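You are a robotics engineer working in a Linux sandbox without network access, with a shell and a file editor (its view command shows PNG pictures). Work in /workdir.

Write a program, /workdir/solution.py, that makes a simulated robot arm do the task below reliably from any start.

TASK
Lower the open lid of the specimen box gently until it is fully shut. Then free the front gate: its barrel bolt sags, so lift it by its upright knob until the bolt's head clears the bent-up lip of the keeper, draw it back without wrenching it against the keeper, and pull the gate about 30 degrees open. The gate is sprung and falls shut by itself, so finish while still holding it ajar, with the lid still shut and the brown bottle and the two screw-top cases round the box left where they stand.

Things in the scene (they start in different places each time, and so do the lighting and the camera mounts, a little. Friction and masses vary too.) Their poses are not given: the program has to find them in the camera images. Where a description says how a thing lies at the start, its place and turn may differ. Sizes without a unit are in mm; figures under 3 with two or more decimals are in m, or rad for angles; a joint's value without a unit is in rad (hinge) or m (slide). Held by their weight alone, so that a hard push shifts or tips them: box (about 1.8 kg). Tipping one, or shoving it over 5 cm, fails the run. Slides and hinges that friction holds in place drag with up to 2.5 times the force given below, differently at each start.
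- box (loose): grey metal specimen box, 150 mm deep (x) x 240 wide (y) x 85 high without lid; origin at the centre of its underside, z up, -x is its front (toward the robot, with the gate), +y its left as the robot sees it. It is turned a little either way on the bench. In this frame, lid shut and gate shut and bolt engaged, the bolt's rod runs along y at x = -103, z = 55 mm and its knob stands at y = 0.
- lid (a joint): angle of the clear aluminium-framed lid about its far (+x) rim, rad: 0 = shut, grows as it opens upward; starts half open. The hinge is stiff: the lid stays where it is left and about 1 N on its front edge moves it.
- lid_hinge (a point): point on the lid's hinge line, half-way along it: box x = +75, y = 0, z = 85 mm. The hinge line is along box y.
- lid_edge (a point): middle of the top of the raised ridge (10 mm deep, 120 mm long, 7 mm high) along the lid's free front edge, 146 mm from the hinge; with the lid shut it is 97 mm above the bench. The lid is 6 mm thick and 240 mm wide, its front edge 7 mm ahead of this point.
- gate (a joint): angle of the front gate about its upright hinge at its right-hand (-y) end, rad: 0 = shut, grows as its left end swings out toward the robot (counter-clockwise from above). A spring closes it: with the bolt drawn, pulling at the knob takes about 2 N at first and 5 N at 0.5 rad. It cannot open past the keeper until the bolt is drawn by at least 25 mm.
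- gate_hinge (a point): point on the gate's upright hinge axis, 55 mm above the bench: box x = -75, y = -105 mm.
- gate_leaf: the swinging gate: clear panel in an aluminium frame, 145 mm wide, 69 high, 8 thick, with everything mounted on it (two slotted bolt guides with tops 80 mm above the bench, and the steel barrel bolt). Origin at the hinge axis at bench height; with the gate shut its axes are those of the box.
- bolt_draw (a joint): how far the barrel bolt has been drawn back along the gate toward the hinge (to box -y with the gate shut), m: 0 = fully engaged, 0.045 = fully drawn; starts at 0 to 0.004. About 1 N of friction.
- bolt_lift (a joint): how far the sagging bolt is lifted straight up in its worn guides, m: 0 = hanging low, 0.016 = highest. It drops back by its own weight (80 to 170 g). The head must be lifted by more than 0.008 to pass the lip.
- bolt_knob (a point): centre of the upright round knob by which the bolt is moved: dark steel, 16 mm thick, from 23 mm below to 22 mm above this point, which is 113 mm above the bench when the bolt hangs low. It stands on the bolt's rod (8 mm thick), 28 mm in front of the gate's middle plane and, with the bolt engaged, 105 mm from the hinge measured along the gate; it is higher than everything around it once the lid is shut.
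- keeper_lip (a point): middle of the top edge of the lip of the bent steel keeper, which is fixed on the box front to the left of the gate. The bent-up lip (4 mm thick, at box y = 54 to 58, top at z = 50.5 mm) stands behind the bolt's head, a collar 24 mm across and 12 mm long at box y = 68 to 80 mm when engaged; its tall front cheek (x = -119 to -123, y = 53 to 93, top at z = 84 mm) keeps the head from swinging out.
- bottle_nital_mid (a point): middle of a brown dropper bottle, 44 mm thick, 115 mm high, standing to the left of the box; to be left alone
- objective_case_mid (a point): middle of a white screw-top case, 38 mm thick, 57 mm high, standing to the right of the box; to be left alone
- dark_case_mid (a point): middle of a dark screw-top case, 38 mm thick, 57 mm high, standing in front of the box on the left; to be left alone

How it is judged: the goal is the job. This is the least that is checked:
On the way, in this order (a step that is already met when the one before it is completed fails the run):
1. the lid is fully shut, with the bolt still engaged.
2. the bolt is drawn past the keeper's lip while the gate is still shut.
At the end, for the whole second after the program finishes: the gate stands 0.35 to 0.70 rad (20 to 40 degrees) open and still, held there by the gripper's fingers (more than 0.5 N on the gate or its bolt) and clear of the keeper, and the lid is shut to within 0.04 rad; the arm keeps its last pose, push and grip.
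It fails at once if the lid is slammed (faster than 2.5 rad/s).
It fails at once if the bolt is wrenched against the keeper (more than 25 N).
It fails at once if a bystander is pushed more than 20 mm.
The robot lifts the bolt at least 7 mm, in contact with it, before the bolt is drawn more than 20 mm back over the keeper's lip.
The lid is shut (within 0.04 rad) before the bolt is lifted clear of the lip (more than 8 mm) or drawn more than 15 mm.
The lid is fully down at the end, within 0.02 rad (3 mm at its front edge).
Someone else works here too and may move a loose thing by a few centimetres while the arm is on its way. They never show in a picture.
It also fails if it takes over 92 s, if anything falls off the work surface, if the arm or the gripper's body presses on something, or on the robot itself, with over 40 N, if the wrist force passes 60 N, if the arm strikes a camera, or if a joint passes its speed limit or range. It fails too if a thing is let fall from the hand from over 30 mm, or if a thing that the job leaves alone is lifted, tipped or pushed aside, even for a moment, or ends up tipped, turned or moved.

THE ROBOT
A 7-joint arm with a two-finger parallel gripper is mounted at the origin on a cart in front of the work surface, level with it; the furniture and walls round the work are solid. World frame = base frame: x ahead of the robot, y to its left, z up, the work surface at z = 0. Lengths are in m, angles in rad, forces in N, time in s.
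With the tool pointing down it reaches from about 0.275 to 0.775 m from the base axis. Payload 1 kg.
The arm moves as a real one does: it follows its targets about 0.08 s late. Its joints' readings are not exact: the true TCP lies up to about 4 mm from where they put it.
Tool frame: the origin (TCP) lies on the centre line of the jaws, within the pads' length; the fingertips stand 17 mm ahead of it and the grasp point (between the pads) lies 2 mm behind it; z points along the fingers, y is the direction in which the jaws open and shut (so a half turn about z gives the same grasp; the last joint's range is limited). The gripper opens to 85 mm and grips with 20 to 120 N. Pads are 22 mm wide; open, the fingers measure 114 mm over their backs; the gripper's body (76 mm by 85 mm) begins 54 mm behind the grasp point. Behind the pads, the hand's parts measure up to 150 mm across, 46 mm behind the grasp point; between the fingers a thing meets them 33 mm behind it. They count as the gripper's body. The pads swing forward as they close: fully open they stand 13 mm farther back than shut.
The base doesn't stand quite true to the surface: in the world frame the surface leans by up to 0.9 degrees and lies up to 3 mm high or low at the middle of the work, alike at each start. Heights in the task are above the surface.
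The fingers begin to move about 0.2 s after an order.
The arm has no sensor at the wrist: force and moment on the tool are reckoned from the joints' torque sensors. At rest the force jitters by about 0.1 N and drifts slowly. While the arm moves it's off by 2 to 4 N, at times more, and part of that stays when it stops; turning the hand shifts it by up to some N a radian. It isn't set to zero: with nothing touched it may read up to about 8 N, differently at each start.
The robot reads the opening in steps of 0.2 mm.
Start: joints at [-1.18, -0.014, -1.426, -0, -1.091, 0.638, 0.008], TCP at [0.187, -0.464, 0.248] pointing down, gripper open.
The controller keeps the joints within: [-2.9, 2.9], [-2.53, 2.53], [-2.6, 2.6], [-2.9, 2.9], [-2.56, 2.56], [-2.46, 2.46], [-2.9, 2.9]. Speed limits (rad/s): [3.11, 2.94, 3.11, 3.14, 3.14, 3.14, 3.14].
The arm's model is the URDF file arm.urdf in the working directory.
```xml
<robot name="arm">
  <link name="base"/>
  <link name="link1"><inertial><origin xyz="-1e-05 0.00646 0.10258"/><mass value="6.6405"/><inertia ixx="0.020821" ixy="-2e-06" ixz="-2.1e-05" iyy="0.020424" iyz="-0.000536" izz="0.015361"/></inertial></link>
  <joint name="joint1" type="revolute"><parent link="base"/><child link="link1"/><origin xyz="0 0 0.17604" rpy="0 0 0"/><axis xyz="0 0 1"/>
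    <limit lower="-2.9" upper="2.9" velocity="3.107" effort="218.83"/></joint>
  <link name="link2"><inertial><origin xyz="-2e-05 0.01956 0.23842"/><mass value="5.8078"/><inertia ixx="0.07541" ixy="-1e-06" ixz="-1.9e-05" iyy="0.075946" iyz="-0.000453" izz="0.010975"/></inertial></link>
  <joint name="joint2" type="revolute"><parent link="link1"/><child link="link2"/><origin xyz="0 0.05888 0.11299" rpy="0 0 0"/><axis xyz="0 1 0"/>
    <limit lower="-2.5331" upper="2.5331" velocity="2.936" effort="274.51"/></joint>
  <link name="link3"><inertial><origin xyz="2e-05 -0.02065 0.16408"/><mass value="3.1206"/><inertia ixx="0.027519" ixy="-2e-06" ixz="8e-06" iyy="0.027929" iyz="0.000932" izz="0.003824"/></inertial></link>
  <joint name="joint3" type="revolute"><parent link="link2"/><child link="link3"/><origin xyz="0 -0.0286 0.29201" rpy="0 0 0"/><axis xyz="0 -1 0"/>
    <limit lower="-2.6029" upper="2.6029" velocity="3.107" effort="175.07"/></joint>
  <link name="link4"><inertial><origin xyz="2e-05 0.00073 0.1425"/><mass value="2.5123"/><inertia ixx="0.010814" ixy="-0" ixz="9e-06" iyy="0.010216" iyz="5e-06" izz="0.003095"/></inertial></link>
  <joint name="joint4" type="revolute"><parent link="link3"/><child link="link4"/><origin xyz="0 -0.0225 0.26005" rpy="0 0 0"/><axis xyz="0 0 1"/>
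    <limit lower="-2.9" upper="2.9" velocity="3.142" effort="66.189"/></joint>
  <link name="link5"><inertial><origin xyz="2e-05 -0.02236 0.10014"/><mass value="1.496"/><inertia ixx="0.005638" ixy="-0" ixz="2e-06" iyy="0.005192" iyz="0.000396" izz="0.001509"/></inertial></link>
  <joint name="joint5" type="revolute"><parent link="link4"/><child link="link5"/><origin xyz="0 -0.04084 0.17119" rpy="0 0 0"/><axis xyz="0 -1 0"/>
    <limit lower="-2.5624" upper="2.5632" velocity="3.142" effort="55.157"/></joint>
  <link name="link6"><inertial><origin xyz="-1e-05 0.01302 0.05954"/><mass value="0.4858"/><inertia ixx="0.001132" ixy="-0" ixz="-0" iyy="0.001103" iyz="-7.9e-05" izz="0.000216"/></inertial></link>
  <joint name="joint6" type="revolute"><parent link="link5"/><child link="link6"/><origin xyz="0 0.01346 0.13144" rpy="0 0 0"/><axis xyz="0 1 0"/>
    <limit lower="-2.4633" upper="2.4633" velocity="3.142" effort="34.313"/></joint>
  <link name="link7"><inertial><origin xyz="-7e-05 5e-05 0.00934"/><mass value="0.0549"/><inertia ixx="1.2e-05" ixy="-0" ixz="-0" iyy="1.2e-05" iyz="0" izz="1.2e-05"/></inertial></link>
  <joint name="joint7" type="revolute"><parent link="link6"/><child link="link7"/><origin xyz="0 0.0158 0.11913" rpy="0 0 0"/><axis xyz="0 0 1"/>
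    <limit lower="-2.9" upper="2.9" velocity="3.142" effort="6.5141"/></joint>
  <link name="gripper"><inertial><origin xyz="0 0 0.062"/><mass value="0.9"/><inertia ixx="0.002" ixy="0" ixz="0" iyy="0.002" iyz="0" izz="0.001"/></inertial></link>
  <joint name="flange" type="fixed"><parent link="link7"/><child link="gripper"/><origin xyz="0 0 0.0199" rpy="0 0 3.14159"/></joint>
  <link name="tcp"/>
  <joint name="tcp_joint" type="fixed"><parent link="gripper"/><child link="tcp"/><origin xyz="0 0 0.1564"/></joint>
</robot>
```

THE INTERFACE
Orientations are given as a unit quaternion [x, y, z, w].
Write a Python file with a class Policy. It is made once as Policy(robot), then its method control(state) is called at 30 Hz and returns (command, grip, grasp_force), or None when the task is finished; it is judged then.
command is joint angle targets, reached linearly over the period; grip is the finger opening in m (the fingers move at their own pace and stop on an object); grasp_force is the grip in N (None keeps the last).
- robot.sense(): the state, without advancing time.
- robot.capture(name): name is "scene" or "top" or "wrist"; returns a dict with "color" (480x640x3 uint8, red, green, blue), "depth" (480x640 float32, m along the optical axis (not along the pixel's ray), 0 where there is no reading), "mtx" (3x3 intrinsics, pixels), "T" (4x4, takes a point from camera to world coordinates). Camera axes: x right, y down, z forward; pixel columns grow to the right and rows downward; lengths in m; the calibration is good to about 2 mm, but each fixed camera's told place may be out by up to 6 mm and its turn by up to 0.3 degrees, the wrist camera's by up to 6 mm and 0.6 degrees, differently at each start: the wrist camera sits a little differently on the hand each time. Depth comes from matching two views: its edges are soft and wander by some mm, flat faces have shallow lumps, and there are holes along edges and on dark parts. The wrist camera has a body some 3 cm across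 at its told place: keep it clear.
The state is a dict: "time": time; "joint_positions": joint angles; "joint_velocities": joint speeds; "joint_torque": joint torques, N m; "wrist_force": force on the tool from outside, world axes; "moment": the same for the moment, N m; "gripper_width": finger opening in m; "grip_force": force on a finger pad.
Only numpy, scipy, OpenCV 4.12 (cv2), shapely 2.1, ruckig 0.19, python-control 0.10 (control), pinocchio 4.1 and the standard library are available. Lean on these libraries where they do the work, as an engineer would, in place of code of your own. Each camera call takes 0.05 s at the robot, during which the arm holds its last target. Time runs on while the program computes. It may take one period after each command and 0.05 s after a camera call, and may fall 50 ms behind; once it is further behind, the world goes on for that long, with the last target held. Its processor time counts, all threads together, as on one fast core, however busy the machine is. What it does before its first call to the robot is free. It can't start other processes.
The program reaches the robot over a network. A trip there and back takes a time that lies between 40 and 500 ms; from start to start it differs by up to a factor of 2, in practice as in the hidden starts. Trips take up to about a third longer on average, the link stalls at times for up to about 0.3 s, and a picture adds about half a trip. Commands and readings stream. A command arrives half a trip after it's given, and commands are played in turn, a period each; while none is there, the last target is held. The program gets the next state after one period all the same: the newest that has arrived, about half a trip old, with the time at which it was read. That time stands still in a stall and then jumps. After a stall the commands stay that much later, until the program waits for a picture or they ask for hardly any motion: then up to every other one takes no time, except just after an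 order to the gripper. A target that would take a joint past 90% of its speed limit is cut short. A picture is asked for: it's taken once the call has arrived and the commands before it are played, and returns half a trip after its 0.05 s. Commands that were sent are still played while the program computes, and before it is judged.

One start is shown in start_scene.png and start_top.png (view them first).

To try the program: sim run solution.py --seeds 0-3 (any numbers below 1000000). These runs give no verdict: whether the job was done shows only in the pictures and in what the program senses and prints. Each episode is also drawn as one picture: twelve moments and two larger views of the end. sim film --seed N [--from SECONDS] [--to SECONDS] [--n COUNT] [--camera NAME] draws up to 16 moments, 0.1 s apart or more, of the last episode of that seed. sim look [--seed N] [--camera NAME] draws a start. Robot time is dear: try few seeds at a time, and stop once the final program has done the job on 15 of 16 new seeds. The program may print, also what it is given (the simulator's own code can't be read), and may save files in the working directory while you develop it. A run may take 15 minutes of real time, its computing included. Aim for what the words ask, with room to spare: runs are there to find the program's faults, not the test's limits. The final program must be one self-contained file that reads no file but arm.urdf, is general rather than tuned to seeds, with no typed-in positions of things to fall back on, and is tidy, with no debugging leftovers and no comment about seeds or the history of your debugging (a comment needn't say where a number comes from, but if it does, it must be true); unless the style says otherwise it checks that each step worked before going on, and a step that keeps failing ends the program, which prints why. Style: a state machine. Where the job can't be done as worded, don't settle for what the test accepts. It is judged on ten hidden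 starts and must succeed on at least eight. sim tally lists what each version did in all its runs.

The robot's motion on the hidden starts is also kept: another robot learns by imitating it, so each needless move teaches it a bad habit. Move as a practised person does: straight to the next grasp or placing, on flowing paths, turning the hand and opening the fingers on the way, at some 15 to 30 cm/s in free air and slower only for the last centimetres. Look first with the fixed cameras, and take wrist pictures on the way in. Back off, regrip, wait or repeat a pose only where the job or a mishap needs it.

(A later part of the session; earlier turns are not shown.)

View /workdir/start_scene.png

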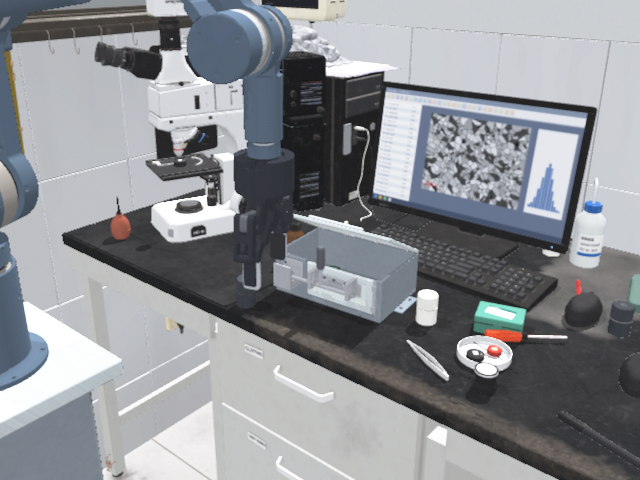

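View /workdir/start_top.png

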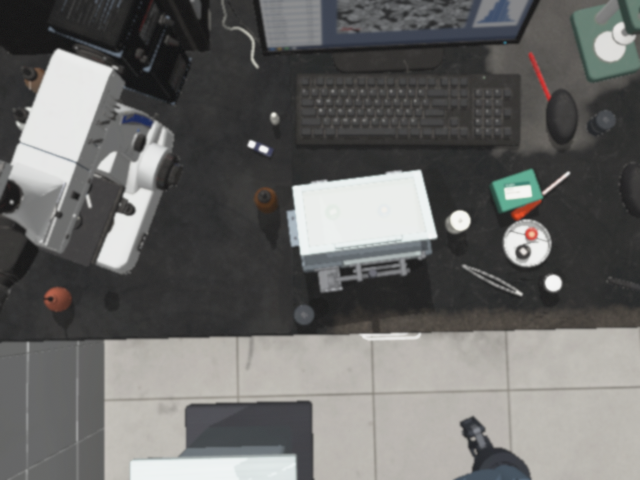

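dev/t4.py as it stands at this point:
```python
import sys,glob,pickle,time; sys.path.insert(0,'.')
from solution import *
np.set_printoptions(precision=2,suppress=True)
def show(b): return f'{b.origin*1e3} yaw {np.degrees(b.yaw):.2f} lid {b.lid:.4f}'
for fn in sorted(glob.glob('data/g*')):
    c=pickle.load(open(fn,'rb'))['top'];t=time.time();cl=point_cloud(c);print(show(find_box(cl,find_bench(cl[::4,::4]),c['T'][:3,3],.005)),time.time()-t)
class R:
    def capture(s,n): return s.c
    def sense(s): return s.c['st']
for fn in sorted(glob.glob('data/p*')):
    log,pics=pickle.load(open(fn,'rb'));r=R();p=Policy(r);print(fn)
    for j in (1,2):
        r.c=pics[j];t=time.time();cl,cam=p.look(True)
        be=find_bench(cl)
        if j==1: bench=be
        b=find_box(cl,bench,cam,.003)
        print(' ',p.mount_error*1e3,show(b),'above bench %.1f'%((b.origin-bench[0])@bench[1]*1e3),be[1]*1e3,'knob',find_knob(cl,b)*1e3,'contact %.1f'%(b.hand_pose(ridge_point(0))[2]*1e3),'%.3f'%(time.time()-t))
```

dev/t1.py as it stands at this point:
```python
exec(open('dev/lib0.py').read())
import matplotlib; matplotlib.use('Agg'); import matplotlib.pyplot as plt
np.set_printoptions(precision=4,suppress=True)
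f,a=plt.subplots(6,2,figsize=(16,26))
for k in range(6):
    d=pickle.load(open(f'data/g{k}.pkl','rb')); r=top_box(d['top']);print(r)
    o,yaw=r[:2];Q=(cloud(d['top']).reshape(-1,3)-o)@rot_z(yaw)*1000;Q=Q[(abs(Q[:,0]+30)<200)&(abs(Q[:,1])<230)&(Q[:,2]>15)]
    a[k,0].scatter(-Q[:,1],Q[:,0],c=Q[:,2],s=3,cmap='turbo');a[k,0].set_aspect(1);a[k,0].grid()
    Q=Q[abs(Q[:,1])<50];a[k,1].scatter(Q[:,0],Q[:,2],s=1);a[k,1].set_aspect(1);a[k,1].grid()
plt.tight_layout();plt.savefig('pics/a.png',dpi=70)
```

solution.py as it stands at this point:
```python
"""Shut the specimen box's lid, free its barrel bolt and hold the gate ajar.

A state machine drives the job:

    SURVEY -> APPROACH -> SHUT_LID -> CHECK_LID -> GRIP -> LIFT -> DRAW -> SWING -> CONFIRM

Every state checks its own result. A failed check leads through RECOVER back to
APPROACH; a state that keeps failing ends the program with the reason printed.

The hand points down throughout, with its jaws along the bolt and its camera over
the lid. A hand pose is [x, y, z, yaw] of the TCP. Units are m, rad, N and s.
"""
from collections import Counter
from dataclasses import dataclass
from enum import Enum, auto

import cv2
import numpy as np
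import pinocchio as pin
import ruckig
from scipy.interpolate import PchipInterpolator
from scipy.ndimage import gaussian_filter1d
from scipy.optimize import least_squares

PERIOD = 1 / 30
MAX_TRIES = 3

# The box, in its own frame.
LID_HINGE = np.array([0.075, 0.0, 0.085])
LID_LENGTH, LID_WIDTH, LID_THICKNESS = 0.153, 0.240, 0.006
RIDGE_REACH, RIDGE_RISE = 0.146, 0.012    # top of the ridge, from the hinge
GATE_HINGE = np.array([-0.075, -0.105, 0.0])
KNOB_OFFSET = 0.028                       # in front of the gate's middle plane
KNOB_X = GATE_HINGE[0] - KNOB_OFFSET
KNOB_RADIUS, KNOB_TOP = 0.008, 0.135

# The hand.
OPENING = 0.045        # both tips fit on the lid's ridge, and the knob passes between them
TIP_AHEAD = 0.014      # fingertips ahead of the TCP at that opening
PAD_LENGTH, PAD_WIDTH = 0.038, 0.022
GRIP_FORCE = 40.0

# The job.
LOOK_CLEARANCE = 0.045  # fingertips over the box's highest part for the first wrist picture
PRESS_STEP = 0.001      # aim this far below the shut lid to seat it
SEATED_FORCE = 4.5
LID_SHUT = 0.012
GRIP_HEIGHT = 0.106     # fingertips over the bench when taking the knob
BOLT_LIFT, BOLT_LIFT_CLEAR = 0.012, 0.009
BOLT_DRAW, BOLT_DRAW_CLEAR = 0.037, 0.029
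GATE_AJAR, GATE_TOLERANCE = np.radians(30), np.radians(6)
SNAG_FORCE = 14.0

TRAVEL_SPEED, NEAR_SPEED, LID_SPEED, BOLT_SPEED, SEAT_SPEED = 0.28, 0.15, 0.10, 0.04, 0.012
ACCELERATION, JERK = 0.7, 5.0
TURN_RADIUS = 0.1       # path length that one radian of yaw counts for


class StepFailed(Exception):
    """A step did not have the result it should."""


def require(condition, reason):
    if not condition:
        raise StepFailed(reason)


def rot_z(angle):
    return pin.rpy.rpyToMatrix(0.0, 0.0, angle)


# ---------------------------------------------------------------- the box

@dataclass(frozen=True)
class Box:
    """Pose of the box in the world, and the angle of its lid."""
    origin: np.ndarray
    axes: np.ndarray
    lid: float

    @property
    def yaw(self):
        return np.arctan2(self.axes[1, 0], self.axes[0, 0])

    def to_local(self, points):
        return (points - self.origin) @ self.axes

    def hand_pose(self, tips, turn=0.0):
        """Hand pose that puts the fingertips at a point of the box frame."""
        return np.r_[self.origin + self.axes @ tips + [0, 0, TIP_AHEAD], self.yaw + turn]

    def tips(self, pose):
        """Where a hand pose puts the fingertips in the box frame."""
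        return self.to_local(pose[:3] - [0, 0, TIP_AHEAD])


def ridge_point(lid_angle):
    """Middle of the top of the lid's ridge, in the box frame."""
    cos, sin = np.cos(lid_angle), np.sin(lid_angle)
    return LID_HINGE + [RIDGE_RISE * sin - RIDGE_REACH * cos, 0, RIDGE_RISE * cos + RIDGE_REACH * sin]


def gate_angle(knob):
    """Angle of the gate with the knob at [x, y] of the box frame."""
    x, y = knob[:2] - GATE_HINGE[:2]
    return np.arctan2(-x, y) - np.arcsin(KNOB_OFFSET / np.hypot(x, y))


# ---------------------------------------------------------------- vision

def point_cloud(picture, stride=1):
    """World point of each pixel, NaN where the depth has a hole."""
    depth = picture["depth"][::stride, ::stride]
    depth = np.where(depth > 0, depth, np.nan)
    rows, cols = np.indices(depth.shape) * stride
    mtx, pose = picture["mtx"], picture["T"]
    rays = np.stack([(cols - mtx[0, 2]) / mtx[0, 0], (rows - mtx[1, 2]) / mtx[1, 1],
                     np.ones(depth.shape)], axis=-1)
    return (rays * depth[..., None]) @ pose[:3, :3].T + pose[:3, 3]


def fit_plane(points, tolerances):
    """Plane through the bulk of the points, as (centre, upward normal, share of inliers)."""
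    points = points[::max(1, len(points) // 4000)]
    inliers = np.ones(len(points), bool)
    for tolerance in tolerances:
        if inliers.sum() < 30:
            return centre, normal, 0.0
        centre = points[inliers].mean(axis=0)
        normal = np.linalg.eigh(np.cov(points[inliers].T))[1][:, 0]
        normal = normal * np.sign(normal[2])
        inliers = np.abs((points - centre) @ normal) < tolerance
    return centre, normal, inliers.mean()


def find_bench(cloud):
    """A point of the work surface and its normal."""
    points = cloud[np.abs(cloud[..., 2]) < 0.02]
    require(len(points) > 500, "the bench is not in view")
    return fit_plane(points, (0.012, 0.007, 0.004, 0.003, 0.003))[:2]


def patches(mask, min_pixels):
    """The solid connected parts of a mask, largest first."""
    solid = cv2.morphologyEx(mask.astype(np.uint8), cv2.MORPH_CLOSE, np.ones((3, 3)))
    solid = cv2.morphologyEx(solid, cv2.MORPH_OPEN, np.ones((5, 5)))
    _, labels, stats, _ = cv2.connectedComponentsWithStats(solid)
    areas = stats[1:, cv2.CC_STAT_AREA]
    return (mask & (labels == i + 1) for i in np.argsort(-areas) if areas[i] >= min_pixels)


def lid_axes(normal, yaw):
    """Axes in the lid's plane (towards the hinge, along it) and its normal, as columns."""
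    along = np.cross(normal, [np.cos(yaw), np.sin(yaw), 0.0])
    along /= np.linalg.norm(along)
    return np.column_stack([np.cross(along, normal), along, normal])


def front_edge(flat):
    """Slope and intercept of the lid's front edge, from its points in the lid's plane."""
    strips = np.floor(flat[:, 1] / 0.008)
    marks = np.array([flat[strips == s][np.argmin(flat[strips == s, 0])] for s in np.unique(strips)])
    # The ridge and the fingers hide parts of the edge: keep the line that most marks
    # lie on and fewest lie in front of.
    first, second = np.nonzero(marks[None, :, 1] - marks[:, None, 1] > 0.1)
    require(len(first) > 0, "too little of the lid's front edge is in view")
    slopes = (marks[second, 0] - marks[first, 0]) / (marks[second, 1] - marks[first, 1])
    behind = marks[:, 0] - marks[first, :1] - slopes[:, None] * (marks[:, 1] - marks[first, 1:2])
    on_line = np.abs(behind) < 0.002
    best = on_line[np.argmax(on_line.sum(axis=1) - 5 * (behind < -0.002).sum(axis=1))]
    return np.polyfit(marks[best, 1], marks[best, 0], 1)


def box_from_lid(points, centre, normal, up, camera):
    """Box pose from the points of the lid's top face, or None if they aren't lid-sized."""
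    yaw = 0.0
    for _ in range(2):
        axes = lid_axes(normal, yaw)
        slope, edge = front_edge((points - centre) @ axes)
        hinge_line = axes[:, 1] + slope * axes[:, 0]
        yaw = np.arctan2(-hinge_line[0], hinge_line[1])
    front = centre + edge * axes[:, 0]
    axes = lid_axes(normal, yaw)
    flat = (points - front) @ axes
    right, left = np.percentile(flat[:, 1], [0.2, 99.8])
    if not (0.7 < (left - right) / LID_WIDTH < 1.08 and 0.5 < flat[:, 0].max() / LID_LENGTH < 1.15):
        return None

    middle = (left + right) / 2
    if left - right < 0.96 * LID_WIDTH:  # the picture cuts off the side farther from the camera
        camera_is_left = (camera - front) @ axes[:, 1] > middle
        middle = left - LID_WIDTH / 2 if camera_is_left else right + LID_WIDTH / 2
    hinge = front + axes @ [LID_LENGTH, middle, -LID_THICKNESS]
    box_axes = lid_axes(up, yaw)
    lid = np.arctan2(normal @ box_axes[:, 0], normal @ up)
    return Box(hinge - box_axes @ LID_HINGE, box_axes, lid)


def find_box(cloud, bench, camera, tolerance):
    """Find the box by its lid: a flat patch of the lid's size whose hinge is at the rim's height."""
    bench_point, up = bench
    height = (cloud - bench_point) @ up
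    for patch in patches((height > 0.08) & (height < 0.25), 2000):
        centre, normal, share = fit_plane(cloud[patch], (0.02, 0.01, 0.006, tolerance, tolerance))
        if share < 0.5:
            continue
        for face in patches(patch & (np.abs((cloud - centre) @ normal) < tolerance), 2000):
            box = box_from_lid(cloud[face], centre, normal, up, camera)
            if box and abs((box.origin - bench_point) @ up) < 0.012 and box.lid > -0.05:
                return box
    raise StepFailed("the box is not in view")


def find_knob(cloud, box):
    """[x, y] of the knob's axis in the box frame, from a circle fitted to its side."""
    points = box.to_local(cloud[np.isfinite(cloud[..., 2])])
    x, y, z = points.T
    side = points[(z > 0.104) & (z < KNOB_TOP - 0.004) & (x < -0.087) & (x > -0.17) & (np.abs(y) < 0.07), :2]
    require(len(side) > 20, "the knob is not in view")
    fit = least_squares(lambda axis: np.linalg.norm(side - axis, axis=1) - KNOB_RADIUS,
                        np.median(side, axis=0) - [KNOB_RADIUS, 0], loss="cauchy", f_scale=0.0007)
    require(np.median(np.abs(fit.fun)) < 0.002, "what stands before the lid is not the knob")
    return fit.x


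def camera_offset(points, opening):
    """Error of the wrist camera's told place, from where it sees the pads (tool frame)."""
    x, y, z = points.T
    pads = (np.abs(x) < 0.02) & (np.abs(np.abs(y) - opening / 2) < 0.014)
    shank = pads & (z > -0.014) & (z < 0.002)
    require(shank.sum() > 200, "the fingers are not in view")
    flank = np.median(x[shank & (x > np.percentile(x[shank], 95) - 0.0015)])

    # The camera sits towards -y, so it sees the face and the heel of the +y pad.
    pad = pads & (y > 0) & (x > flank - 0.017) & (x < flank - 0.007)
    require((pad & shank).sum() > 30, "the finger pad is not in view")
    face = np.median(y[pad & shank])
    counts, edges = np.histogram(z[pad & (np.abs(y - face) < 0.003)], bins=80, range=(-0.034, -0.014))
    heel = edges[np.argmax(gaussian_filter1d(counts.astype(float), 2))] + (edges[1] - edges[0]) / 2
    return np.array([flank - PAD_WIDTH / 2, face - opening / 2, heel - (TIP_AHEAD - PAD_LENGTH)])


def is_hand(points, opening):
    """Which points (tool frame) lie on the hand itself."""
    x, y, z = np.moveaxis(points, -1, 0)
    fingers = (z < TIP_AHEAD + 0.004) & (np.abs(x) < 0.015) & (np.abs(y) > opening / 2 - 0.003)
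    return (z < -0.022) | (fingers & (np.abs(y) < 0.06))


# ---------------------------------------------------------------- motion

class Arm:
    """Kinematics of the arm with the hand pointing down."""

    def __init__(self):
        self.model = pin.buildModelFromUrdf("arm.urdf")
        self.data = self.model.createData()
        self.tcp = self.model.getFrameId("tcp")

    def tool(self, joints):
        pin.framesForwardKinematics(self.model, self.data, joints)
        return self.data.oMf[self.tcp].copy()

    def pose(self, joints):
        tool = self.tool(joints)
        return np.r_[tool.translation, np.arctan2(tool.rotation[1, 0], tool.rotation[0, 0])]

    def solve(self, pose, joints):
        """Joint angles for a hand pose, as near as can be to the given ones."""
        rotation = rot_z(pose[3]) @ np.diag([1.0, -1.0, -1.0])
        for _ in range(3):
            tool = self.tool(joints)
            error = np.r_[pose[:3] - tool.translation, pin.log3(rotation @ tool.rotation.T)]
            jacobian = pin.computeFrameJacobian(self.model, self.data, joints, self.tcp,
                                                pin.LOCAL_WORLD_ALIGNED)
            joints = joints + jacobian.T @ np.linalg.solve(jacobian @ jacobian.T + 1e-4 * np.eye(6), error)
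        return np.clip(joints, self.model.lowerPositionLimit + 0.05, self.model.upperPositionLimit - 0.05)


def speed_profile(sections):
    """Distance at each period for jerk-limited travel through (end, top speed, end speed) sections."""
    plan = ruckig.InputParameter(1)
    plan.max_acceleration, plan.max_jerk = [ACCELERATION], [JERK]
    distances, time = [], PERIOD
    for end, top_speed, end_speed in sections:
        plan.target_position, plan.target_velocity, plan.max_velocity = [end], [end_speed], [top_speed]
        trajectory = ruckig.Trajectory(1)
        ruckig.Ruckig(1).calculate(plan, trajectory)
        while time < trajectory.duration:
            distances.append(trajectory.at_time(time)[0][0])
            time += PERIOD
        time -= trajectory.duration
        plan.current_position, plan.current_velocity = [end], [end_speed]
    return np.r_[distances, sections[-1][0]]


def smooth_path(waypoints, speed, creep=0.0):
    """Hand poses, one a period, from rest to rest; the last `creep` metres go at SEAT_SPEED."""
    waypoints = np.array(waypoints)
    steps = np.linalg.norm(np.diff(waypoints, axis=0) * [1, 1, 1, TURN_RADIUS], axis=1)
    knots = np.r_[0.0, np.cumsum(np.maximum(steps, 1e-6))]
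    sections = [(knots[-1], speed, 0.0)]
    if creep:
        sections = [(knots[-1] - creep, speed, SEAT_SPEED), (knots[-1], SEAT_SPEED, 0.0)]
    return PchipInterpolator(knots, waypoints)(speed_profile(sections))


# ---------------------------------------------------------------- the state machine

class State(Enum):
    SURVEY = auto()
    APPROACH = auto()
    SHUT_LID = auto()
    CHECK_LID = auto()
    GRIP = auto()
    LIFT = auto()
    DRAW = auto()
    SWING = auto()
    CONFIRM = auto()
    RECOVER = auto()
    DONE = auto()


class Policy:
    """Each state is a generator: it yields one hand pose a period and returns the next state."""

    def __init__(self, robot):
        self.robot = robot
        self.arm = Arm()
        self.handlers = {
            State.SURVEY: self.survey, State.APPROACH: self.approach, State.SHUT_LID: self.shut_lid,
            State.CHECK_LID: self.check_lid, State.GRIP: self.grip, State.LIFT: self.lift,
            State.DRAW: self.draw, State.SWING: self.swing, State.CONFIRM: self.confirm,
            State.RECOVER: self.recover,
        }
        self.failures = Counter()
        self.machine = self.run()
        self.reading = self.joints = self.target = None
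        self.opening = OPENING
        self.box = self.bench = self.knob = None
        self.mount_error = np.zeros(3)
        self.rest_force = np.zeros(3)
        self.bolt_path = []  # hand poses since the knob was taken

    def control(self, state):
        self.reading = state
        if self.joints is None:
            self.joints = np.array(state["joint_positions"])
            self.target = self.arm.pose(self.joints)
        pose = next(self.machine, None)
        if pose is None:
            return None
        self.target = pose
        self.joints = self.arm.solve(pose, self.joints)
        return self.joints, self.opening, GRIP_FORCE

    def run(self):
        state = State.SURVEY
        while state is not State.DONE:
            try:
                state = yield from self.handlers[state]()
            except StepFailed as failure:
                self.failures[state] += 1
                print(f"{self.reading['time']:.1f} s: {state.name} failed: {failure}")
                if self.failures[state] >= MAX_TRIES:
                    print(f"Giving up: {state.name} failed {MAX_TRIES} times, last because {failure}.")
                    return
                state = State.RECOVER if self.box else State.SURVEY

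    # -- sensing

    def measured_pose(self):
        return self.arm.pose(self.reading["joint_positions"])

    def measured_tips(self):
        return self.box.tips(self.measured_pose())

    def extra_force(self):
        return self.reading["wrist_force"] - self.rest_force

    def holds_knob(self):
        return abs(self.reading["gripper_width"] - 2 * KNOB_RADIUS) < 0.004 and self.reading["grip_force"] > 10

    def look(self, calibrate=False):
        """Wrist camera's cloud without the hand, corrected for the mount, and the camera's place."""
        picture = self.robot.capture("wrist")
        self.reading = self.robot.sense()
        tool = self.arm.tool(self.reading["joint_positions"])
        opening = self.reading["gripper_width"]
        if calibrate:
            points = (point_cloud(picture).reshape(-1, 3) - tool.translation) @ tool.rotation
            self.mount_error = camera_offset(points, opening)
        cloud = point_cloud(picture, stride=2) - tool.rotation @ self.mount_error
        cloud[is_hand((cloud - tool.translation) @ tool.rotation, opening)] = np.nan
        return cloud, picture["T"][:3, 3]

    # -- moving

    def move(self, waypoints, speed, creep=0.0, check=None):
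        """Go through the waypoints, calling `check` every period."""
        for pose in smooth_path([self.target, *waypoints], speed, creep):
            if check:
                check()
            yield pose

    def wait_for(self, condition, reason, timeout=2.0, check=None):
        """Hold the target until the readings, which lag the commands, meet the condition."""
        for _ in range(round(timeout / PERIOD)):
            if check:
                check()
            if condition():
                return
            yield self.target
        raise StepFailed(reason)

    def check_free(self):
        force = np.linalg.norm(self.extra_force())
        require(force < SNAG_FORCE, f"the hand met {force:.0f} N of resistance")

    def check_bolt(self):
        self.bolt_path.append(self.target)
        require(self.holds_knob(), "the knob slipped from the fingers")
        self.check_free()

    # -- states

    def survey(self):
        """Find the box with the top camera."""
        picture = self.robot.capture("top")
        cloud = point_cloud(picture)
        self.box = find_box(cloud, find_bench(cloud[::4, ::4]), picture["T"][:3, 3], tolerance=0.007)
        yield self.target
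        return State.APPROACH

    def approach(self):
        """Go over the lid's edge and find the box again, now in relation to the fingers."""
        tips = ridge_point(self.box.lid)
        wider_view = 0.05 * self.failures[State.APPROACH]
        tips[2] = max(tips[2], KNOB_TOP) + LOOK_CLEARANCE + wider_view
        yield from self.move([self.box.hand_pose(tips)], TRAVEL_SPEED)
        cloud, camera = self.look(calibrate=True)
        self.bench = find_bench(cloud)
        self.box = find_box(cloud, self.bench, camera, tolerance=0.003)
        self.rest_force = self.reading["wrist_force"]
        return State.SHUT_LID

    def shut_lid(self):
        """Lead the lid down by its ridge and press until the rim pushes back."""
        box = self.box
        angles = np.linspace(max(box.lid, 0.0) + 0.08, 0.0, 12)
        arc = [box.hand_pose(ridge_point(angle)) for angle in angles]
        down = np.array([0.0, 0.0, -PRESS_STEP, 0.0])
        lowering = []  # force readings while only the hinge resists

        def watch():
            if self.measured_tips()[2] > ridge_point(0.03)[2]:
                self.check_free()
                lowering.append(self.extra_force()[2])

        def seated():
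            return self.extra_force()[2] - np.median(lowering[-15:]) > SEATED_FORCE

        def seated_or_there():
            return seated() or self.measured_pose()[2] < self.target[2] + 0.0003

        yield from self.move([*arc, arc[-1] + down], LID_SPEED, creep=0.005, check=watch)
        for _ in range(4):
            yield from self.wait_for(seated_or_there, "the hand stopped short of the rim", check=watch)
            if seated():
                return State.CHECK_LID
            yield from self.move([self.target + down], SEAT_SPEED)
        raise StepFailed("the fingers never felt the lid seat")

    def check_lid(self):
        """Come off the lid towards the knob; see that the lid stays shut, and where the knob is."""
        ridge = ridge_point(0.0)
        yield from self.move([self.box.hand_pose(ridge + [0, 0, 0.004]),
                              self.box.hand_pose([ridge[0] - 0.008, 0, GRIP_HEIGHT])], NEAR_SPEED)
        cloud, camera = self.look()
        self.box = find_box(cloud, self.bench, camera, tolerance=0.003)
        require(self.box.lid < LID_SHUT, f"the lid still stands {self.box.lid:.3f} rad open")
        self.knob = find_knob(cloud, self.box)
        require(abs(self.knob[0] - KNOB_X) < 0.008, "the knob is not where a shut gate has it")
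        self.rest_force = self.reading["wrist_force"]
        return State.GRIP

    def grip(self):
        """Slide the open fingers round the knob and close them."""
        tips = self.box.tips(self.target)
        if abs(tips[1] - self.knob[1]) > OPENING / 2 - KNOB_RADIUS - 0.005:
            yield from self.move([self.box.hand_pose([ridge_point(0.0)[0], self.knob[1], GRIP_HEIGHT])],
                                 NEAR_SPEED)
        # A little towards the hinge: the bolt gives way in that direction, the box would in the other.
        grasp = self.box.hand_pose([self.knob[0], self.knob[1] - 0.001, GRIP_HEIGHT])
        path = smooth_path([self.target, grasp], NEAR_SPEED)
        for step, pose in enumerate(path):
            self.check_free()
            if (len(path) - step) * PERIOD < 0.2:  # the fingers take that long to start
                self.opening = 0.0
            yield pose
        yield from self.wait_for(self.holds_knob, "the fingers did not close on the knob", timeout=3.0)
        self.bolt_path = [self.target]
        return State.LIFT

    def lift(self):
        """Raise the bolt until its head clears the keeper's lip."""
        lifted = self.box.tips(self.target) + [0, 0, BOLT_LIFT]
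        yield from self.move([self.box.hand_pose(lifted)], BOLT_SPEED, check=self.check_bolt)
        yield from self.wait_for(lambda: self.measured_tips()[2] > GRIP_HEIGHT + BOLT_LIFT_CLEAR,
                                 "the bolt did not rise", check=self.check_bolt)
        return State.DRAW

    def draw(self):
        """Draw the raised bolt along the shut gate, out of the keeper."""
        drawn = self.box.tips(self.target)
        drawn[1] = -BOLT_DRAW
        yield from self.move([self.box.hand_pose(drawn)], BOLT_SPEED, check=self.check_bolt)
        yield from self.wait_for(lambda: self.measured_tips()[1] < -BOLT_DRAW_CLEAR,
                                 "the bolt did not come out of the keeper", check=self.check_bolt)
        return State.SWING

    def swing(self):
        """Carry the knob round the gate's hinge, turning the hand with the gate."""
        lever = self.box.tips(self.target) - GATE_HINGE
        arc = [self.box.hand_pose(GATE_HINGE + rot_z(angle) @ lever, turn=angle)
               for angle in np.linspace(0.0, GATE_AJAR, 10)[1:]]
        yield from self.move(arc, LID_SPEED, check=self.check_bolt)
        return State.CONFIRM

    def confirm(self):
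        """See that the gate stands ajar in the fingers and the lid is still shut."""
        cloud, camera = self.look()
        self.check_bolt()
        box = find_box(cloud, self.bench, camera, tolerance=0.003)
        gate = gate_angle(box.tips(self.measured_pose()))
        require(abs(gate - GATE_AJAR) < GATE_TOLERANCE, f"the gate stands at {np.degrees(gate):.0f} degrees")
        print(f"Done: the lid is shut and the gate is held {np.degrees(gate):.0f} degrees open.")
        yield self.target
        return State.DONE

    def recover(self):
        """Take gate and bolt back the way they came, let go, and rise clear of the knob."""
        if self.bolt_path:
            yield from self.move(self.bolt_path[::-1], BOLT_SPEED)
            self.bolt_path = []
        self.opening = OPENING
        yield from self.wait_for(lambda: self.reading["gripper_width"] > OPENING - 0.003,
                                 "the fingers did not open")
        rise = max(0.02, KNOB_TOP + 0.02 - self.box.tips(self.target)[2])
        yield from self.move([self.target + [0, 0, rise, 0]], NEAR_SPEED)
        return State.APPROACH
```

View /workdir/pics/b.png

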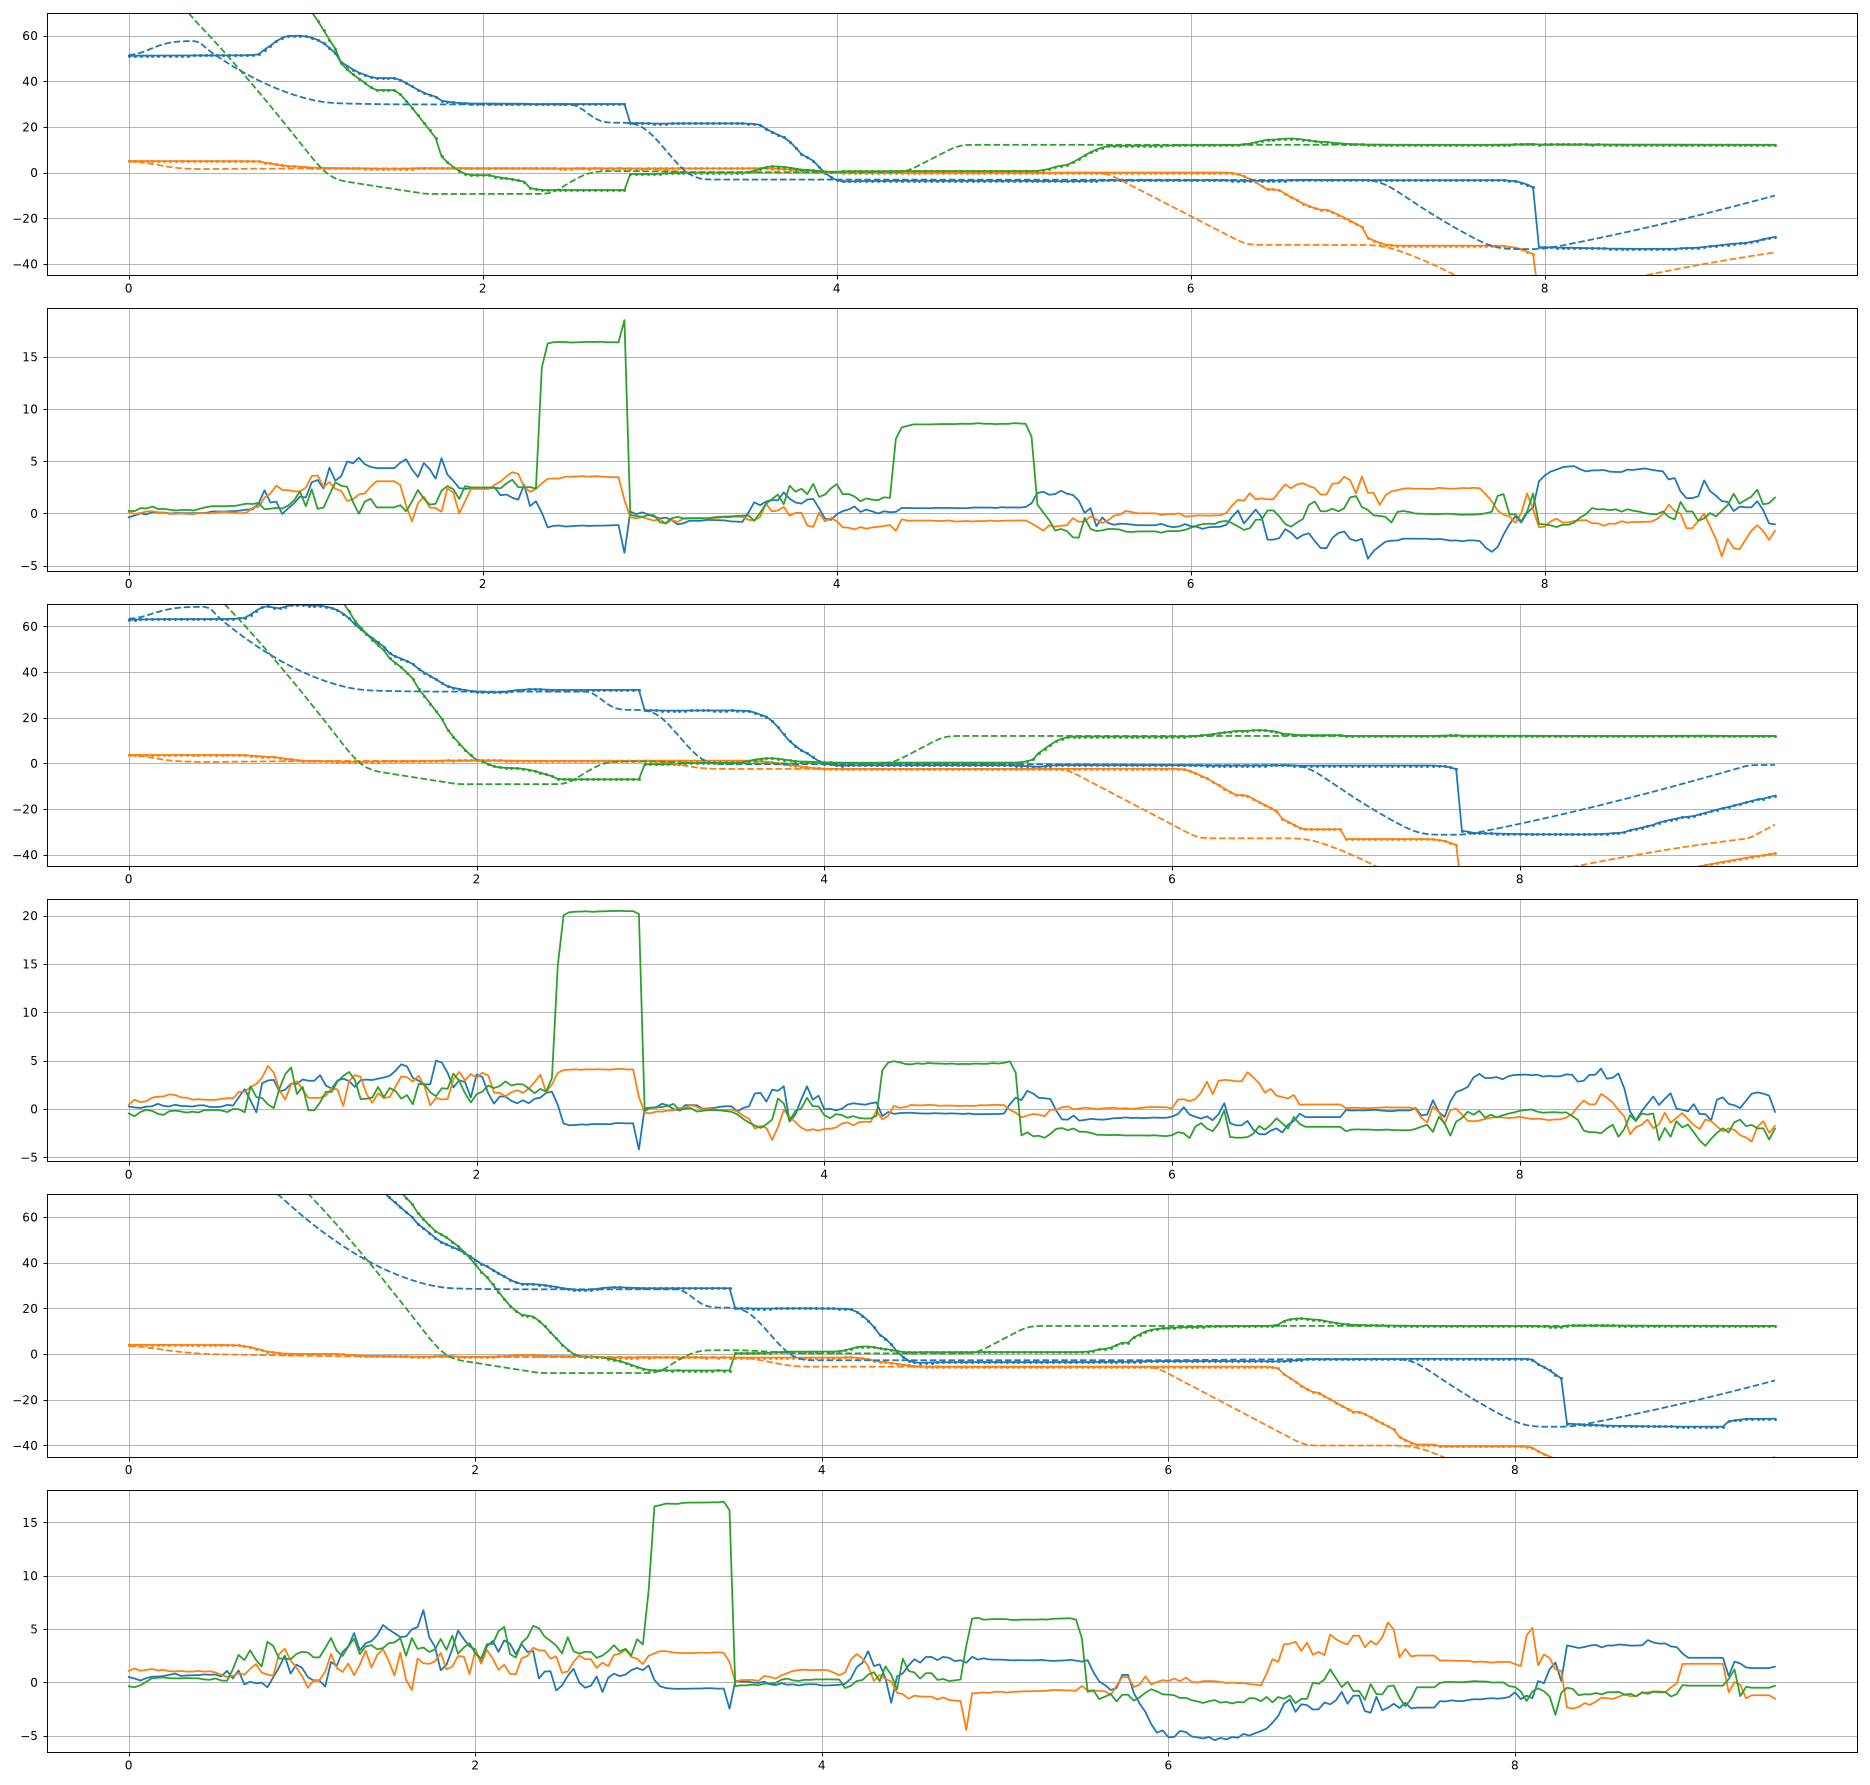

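```bash
cd /workdir; python - <<'E'
s=open('solution.py').read()
def rep(a,b):
    global s
    assert s.count(a)==1,a
    s=s.replace(a,b)
rep('''LID_LENGTH, LID_WIDTH, LID_THICKNESS = 0.153, 0.240, 0.006
RIDGE_REACH, RIDGE_RISE = 0.146, 0.012    # top of the ridge, from the hinge
GATE_HINGE = np.array([-0.075, -0.105, 0.0])
KNOB_OFFSET = 0.028                       # in front of the gate's middle plane
KNOB_X = GATE_HINGE[0] - KNOB_OFFSET
KNOB_RADIUS, KNOB_TOP = 0.008, 0.135
''','''LID_LENGTH, LID_WIDTH = 0.153, 0.240
LID_RISE = 0.005                        # top face of the lid, over the hinge
RIDGE_REACH, RIDGE_RISE = 0.146, 0.012  # top of the ridge, from the hinge
GATE_HINGE = np.array([-0.075, -0.105, 0.0])
KNOB_X, KNOB_RADIUS, KNOB_TOP = -0.103, 0.008, 0.135
''')
rep("PRESS_STEP = 0.001      #","PRESS_STEP = 0.0015     #")
rep("LID_SHUT = 0.012\n","LID_SHUT = 0.018\nLID_LEAD_IN = 0.08      # the fingers join the lid's arc this far above it\n")
rep('''def gate_angle(knob):
    """Angle of the gate with the knob at [x, y] of the box frame."""
    x, y = knob[:2] - GATE_HINGE[:2]
    return np.arctan2(-x, y) - np.arcsin(KNOB_OFFSET / np.hypot(x, y))


''','')
a=s.index('def box_from_lid');b=s.index('def find_knob')
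s=s[:a]+'''def box_from_lid(cloud, face, centre, normal, up, expected):
    """Box pose from the pixels of the lid's top face, or None if they aren't lid-sized."""
    points = cloud[face]
    yaw = expected.yaw if expected else 0.0
    for _ in range(2):
        axes = lid_axes(normal, yaw)
        slope, edge = front_edge((points - centre) @ axes)
        hinge_line = axes[:, 1] + slope * axes[:, 0]
        yaw = np.arctan2(-hinge_line[0], hinge_line[1])
    front = centre + edge * axes[:, 0]
    axes = lid_axes(normal, yaw)
    flat = (points - front) @ axes
    sides = np.percentile(flat[:, 1], [0.1, 99.9])
    if not (0.6 < np.ptp(sides) / LID_WIDTH < 1.08 and 0.4 < flat[:, 0].max() / LID_LENGTH < 1.15):
        return None

    # A side is truly in view if it stays put when the picture's margin is left out.
    inner = np.s_[6:-6, 6:-6]
    inner_sides = np.percentile((cloud[inner][face[inner]] - front) @ axes[:, 1], [0.1, 99.9])
    in_view = np.abs(sides - inner_sides) < 0.001
    if in_view.any():
        half_width = LID_WIDTH / 2 - EDGE_LOSS
        middle = np.mean((sides + [half_width, -half_width])[in_view])
    else:
        middle = (expected.origin - front) @ axes[:, 1] if expected else sides.mean()

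    hinge = front + axes @ [LID_LENGTH - EDGE_LOSS, middle, -LID_RISE]
    box_axes = lid_axes(up, yaw)
    lid = np.arctan2(normal @ box_axes[:, 0], normal @ up)
    return Box(hinge - box_axes @ LID_HINGE, box_axes, lid)


def find_box(cloud, bench, tolerance, expected=None):
    """Find the box by its lid: a flat patch of the lid's size whose hinge is at the rim's height."""
    bench_point, up = bench
    height = (cloud - bench_point) @ up
    for patch in patches((height > 0.08) & (height < 0.27), 2000):
        centre, normal, share = fit_plane(cloud[patch], (0.02, 0.01, 0.007, tolerance, tolerance))
        if share < 0.5:
            continue
        for face in patches(patch & (np.abs((cloud - centre) @ normal) < tolerance), 2000):
            box = box_from_lid(cloud, face, centre, normal, up, expected)
            if box and abs((box.origin - bench_point) @ up) < 0.012 and box.lid > -0.05:
                return box
    raise StepFailed("the box is not in view")


'''+s[b:]
rep('''def camera_offset''','''def find_gate(cloud, box):
    """Angle of the open gate, from the bearing of its top rail about the hinge."""
    x, y, z = (box.to_local(cloud[np.isfinite(cloud[..., 2])]) - GATE_HINGE).T
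    radius, bearing = np.hypot(x, y), np.arctan2(-x, y)
    rail = (z > 0.075) & (z < 0.088) & (radius > 0.07) & (radius < 0.14) & (x < -0.01)
    require(rail.sum() > 100, "the gate is not seen standing open")
    return np.median(bearing[rail])


def camera_offset''')
rep('''TRAVEL_SPEED, NEAR''','''EDGE_LOSS = 0.001       # soft depth edges make a face look this much smaller on each side

TRAVEL_SPEED, NEAR''')
rep(''', corrected for the mount, and the camera's place."""''',''', corrected for the camera's mount."""''')
rep('''return cloud, picture["T"][:3, 3]''','return cloud')
rep('''        picture = self.robot.capture("top")
        cloud = point_cloud(picture)
        self.box = find_box(cloud, find_bench(cloud[::4, ::4]), picture["T"][:3, 3], tolerance=0.007)''','''        cloud = point_cloud(self.robot.capture("top"))
        self.box = find_box(cloud, find_bench(cloud[::4, ::4]), tolerance=0.007)''')
rep('''        tips = ridge_point(self.box.lid)
''','''        tips = ridge_point(self.box.lid + LID_LEAD_IN)
''')
rep("max(tips[2], KNOB_TOP)","max(ridge_point(self.box.lid)[2], KNOB_TOP)")
rep("+ 0.08, 0.0, 12","+ LID_LEAD_IN, 0.0, 12")
s=s.replace("cloud, camera = self.look","cloud = self.look").replace("find_box(cloud, self.bench, camera, tolerance=0.003)","find_box(cloud, self.bench, tolerance=0.003, expected=self.box)")
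rep("gate = gate_angle(box.tips(self.measured_pose()))","gate = find_gate(cloud, box)")
rep("[self.box.hand_pose(lifted)], BOLT_SPEED, check","[self.box.hand_pose(lifted)], BOLT_SPEED, creep=0.004, check")
rep("[self.box.hand_pose(drawn)], BOLT_SPEED, check","[self.box.hand_pose(drawn)], BOLT_SPEED, creep=0.006, check")
open('solution.py','w').write(s)
E
cat > dev/t5.py <<'E'
import sys,glob,pickle,time; sys.path.insert(0,'.')
from solution import *
import matplotlib; matplotlib.use('Agg'); import matplotlib.pyplot as plt
np.set_printoptions(precision=1,suppress=True)
def show(b): return f'{b.origin*1e3} yaw {np.degrees(b.yaw):.2f} lid {b.lid:.4f}'
class R:
    def capture(s,n): return s.c
    def sense(s): return s.c['st']
f,a=plt.subplots(2,2,figsize=(18,16));k=0
for fn in sorted(glob.glob(sys.argv[1])):
    log,pics,*_=pickle.load(open(fn,'rb'));r=R();p=Policy(r);print(fn)
    cl=point_cloud(pics[0]);b=find_box(cl,find_bench(cl[::4,::4]),.007);print('  top',show(b))
    for j,c in enumerate(pics[1:]):
        r.c=c;cl=p.look(j%3==0)
        if j%3==0: bench=find_bench(cl)
        n=find_box(cl,bench,.003,b)
        if j%3<2: b=n;x=find_knob(cl,b)*1e3
        else:
            x='gate %.1f  lid own bench %.4f'%(np.degrees(find_gate(cl,n)),find_box(cl,find_bench(cl),.003,b).lid)
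            if j==2 and k<2:
                Q=n.to_local(cl.reshape(-1,3));Q=Q[Q[:,2]>.05]*1e3;a[k,0].scatter(Q[:,1],Q[:,0],c=Q[:,2],s=2,cmap='turbo',vmin=60,vmax=100);a[k,0].set_aspect(1)
                G=(Q-GATE_HINGE*1e3)@rot_z(GATE_AJAR);G=G[(Q[:,0]<-82)];a[k,1].scatter(G[:,1],G[:,2],c=G[:,0],s=2,cmap='turbo');a[k,1].grid();k+=1
        print(' ',j%3,show(n),'h %.1f'%((n.origin-bench[0])@bench[1]*1e3),x)
f.tight_layout();f.savefig('pics/a.png',dpi=70)
E
python dev/t5.py 'data/r*'
```

View /workdir/pics/a.png

```text
data/r5663_1337.pkl
  top [ 565.9 -133.7   -4.5] yaw -1.92 lid 0.4770
  0 [ 566.1 -138.1    2. ] yaw -2.71 lid 0.4694 h 1.6 [-103.4   -1.4]
  1 [ 565.7 -137.1    1.2] yaw -2.54 lid 0.0056 h 0.8 [-103.1   -1.8]
  2 [ 561.  -135.4    1.7] yaw 3.01 lid -0.0006 h 1.3 gate 23.1  lid own bench 0.0020
  0 [ 567.5 -137.9    1.4] yaw -2.85 lid 0.0027 h 1.0 [-103.5   -1.5]
  1 [ 566.9 -137.     1.2] yaw -2.62 lid 0.0050 h 0.9 [-103.1   -1.6]
  2 [ 560.2 -133.6    1.4] yaw 4.65 lid 0.0027 h 1.0 gate 22.0  lid own bench 0.0055
  0 [ 568.2 -138.5    1.2] yaw -2.37 lid 0.0022 h 1.0 [-103.5    0.2]
  1 [ 567.8 -137.4    1. ] yaw -2.16 lid 0.0046 h 0.9 [-103.3   -0.3]
  2 [ 561.6 -137.6    1.3] yaw 2.58 lid 0.0008 h 1.2 gate 23.8  lid own bench 0.0029
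data/r5777_1847.pkl
  top [ 577.4 -184.8    1.2] yaw -12.61 lid 0.5762
  0 [ 573.  -187.6    0.9] yaw -12.50 lid 0.5717 h 1.0 [-102.8   -3.7]
  1 [ 573.6 -186.8   -0.3] yaw -12.52 lid 0.0085 h -0.3 [-102.8   -3.8]
  2 [ 573.2 -185.5   -0.8] yaw -9.36 lid 0.0071 h -0.7 gate 25.6  lid own bench 0.0018
  0 [ 574.  -188.     0.1] yaw -12.03 lid 0.0055 h 0.2 [-103.6   -2. ]
  1 [ 573.1 -187.6   -0.4] yaw -12.38 lid 0.0090 h -0.2 [-102.4   -2.7]
  2 [ 572.8 -186.1   -1. ] yaw -8.85 lid 0.0087 h -0.8 gate 25.1  lid own bench 0.0032
  0 [ 572.9 -190.2    0. ] yaw -11.67 lid 0.0052 h 0.2 [-103.5   -0. ]
  1 [ 572.4 -190.    -0.4] yaw -11.70 lid 0.0082 h -0.2 [-102.7   -0.2]
  2 [ 579.  -196.2   -1.5] yaw -14.72 lid 0.0102 h -1.2 gate 31.3  lid own bench 0.0037
data/r6018_2197.pkl
  top [ 601.9 -220.     6.5] yaw -0.23 lid 0.8477
  0 [ 601.  -222.4    1.4] yaw -1.07 lid 0.8456 h 2.0 [-102.6   -3. ]
  1 [ 601.8 -221.9   -0.4] yaw -1.02 lid 0.0057 h 0.2 [-103.    -2.9]
  2 [ 608.1 -228.2   -1.1] yaw -4.30 lid 0.0054 h -0.4 gate 31.9  lid own bench 0.0016
  0 [ 603.4 -221.1   -0.2] yaw -1.08 lid 0.0038 h 0.2 [-103.8   -4.4]
  1 [ 602.6 -220.9   -0.4] yaw -1.31 lid 0.0057 h 0.1 [-102.7   -5.1]
  2 [ 609.2 -227.1   -1.1] yaw -4.43 lid 0.0066 h -0.6 gate 32.0  lid own bench 0.0013
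  0 [ 604.3 -220.4   -0.4] yaw -1.40 lid 0.0028 h 0.4 [-103.6   -5.5]
  1 [ 603.8 -220.2   -0.6] yaw -2.00 lid 0.0058 h 0.1 [-102.6   -6.9]
  2 [ 610.2 -226.6   -1.3] yaw -5.50 lid 0.0062 h -0.5 gate 32.4  lid own bench -0.0005
data/r6214_2176.pkl
  top [ 621.3 -217.7   -4.3] yaw -14.91 lid 0.7064
  0 [ 626.8 -221.3    1. ] yaw -14.10 lid 0.6951 h 1.3 [-102.9   -1.3]
  1 [ 627.4 -220.9   -0.4] yaw -14.17 lid 0.0083 h -0.2 [-102.9   -2.1]
  2 [ 633.9 -226.3   -0.7] yaw -17.24 lid 0.0051 h -0.3 gate 32.0  lid own bench 0.0011
  0 [ 627.7 -221.3   -0.2] yaw -14.12 lid 0.0066 h -0.1 [-103.5   -1.7]
  1 [ 627.4 -220.7   -0.4] yaw -14.11 lid 0.0079 h -0.3 [-103.    -1.8]
  2 [ 634.  -227.4   -0.9] yaw -17.30 lid 0.0076 h -0.7 gate 31.6  lid own bench 0.0036
  0 [ 628.5 -222.9   -0.2] yaw -14.18 lid 0.0058 h -0.1 [-103.9   -0.3]
  1 [ 627.5 -222.5   -0.5] yaw -14.52 lid 0.0093 h -0.4 [-102.9   -0.9]
  2 [ 633.7 -228.5   -1.2] yaw -17.28 lid 0.0097 h -1.0 gate 31.5  lid own bench 0.0033
```

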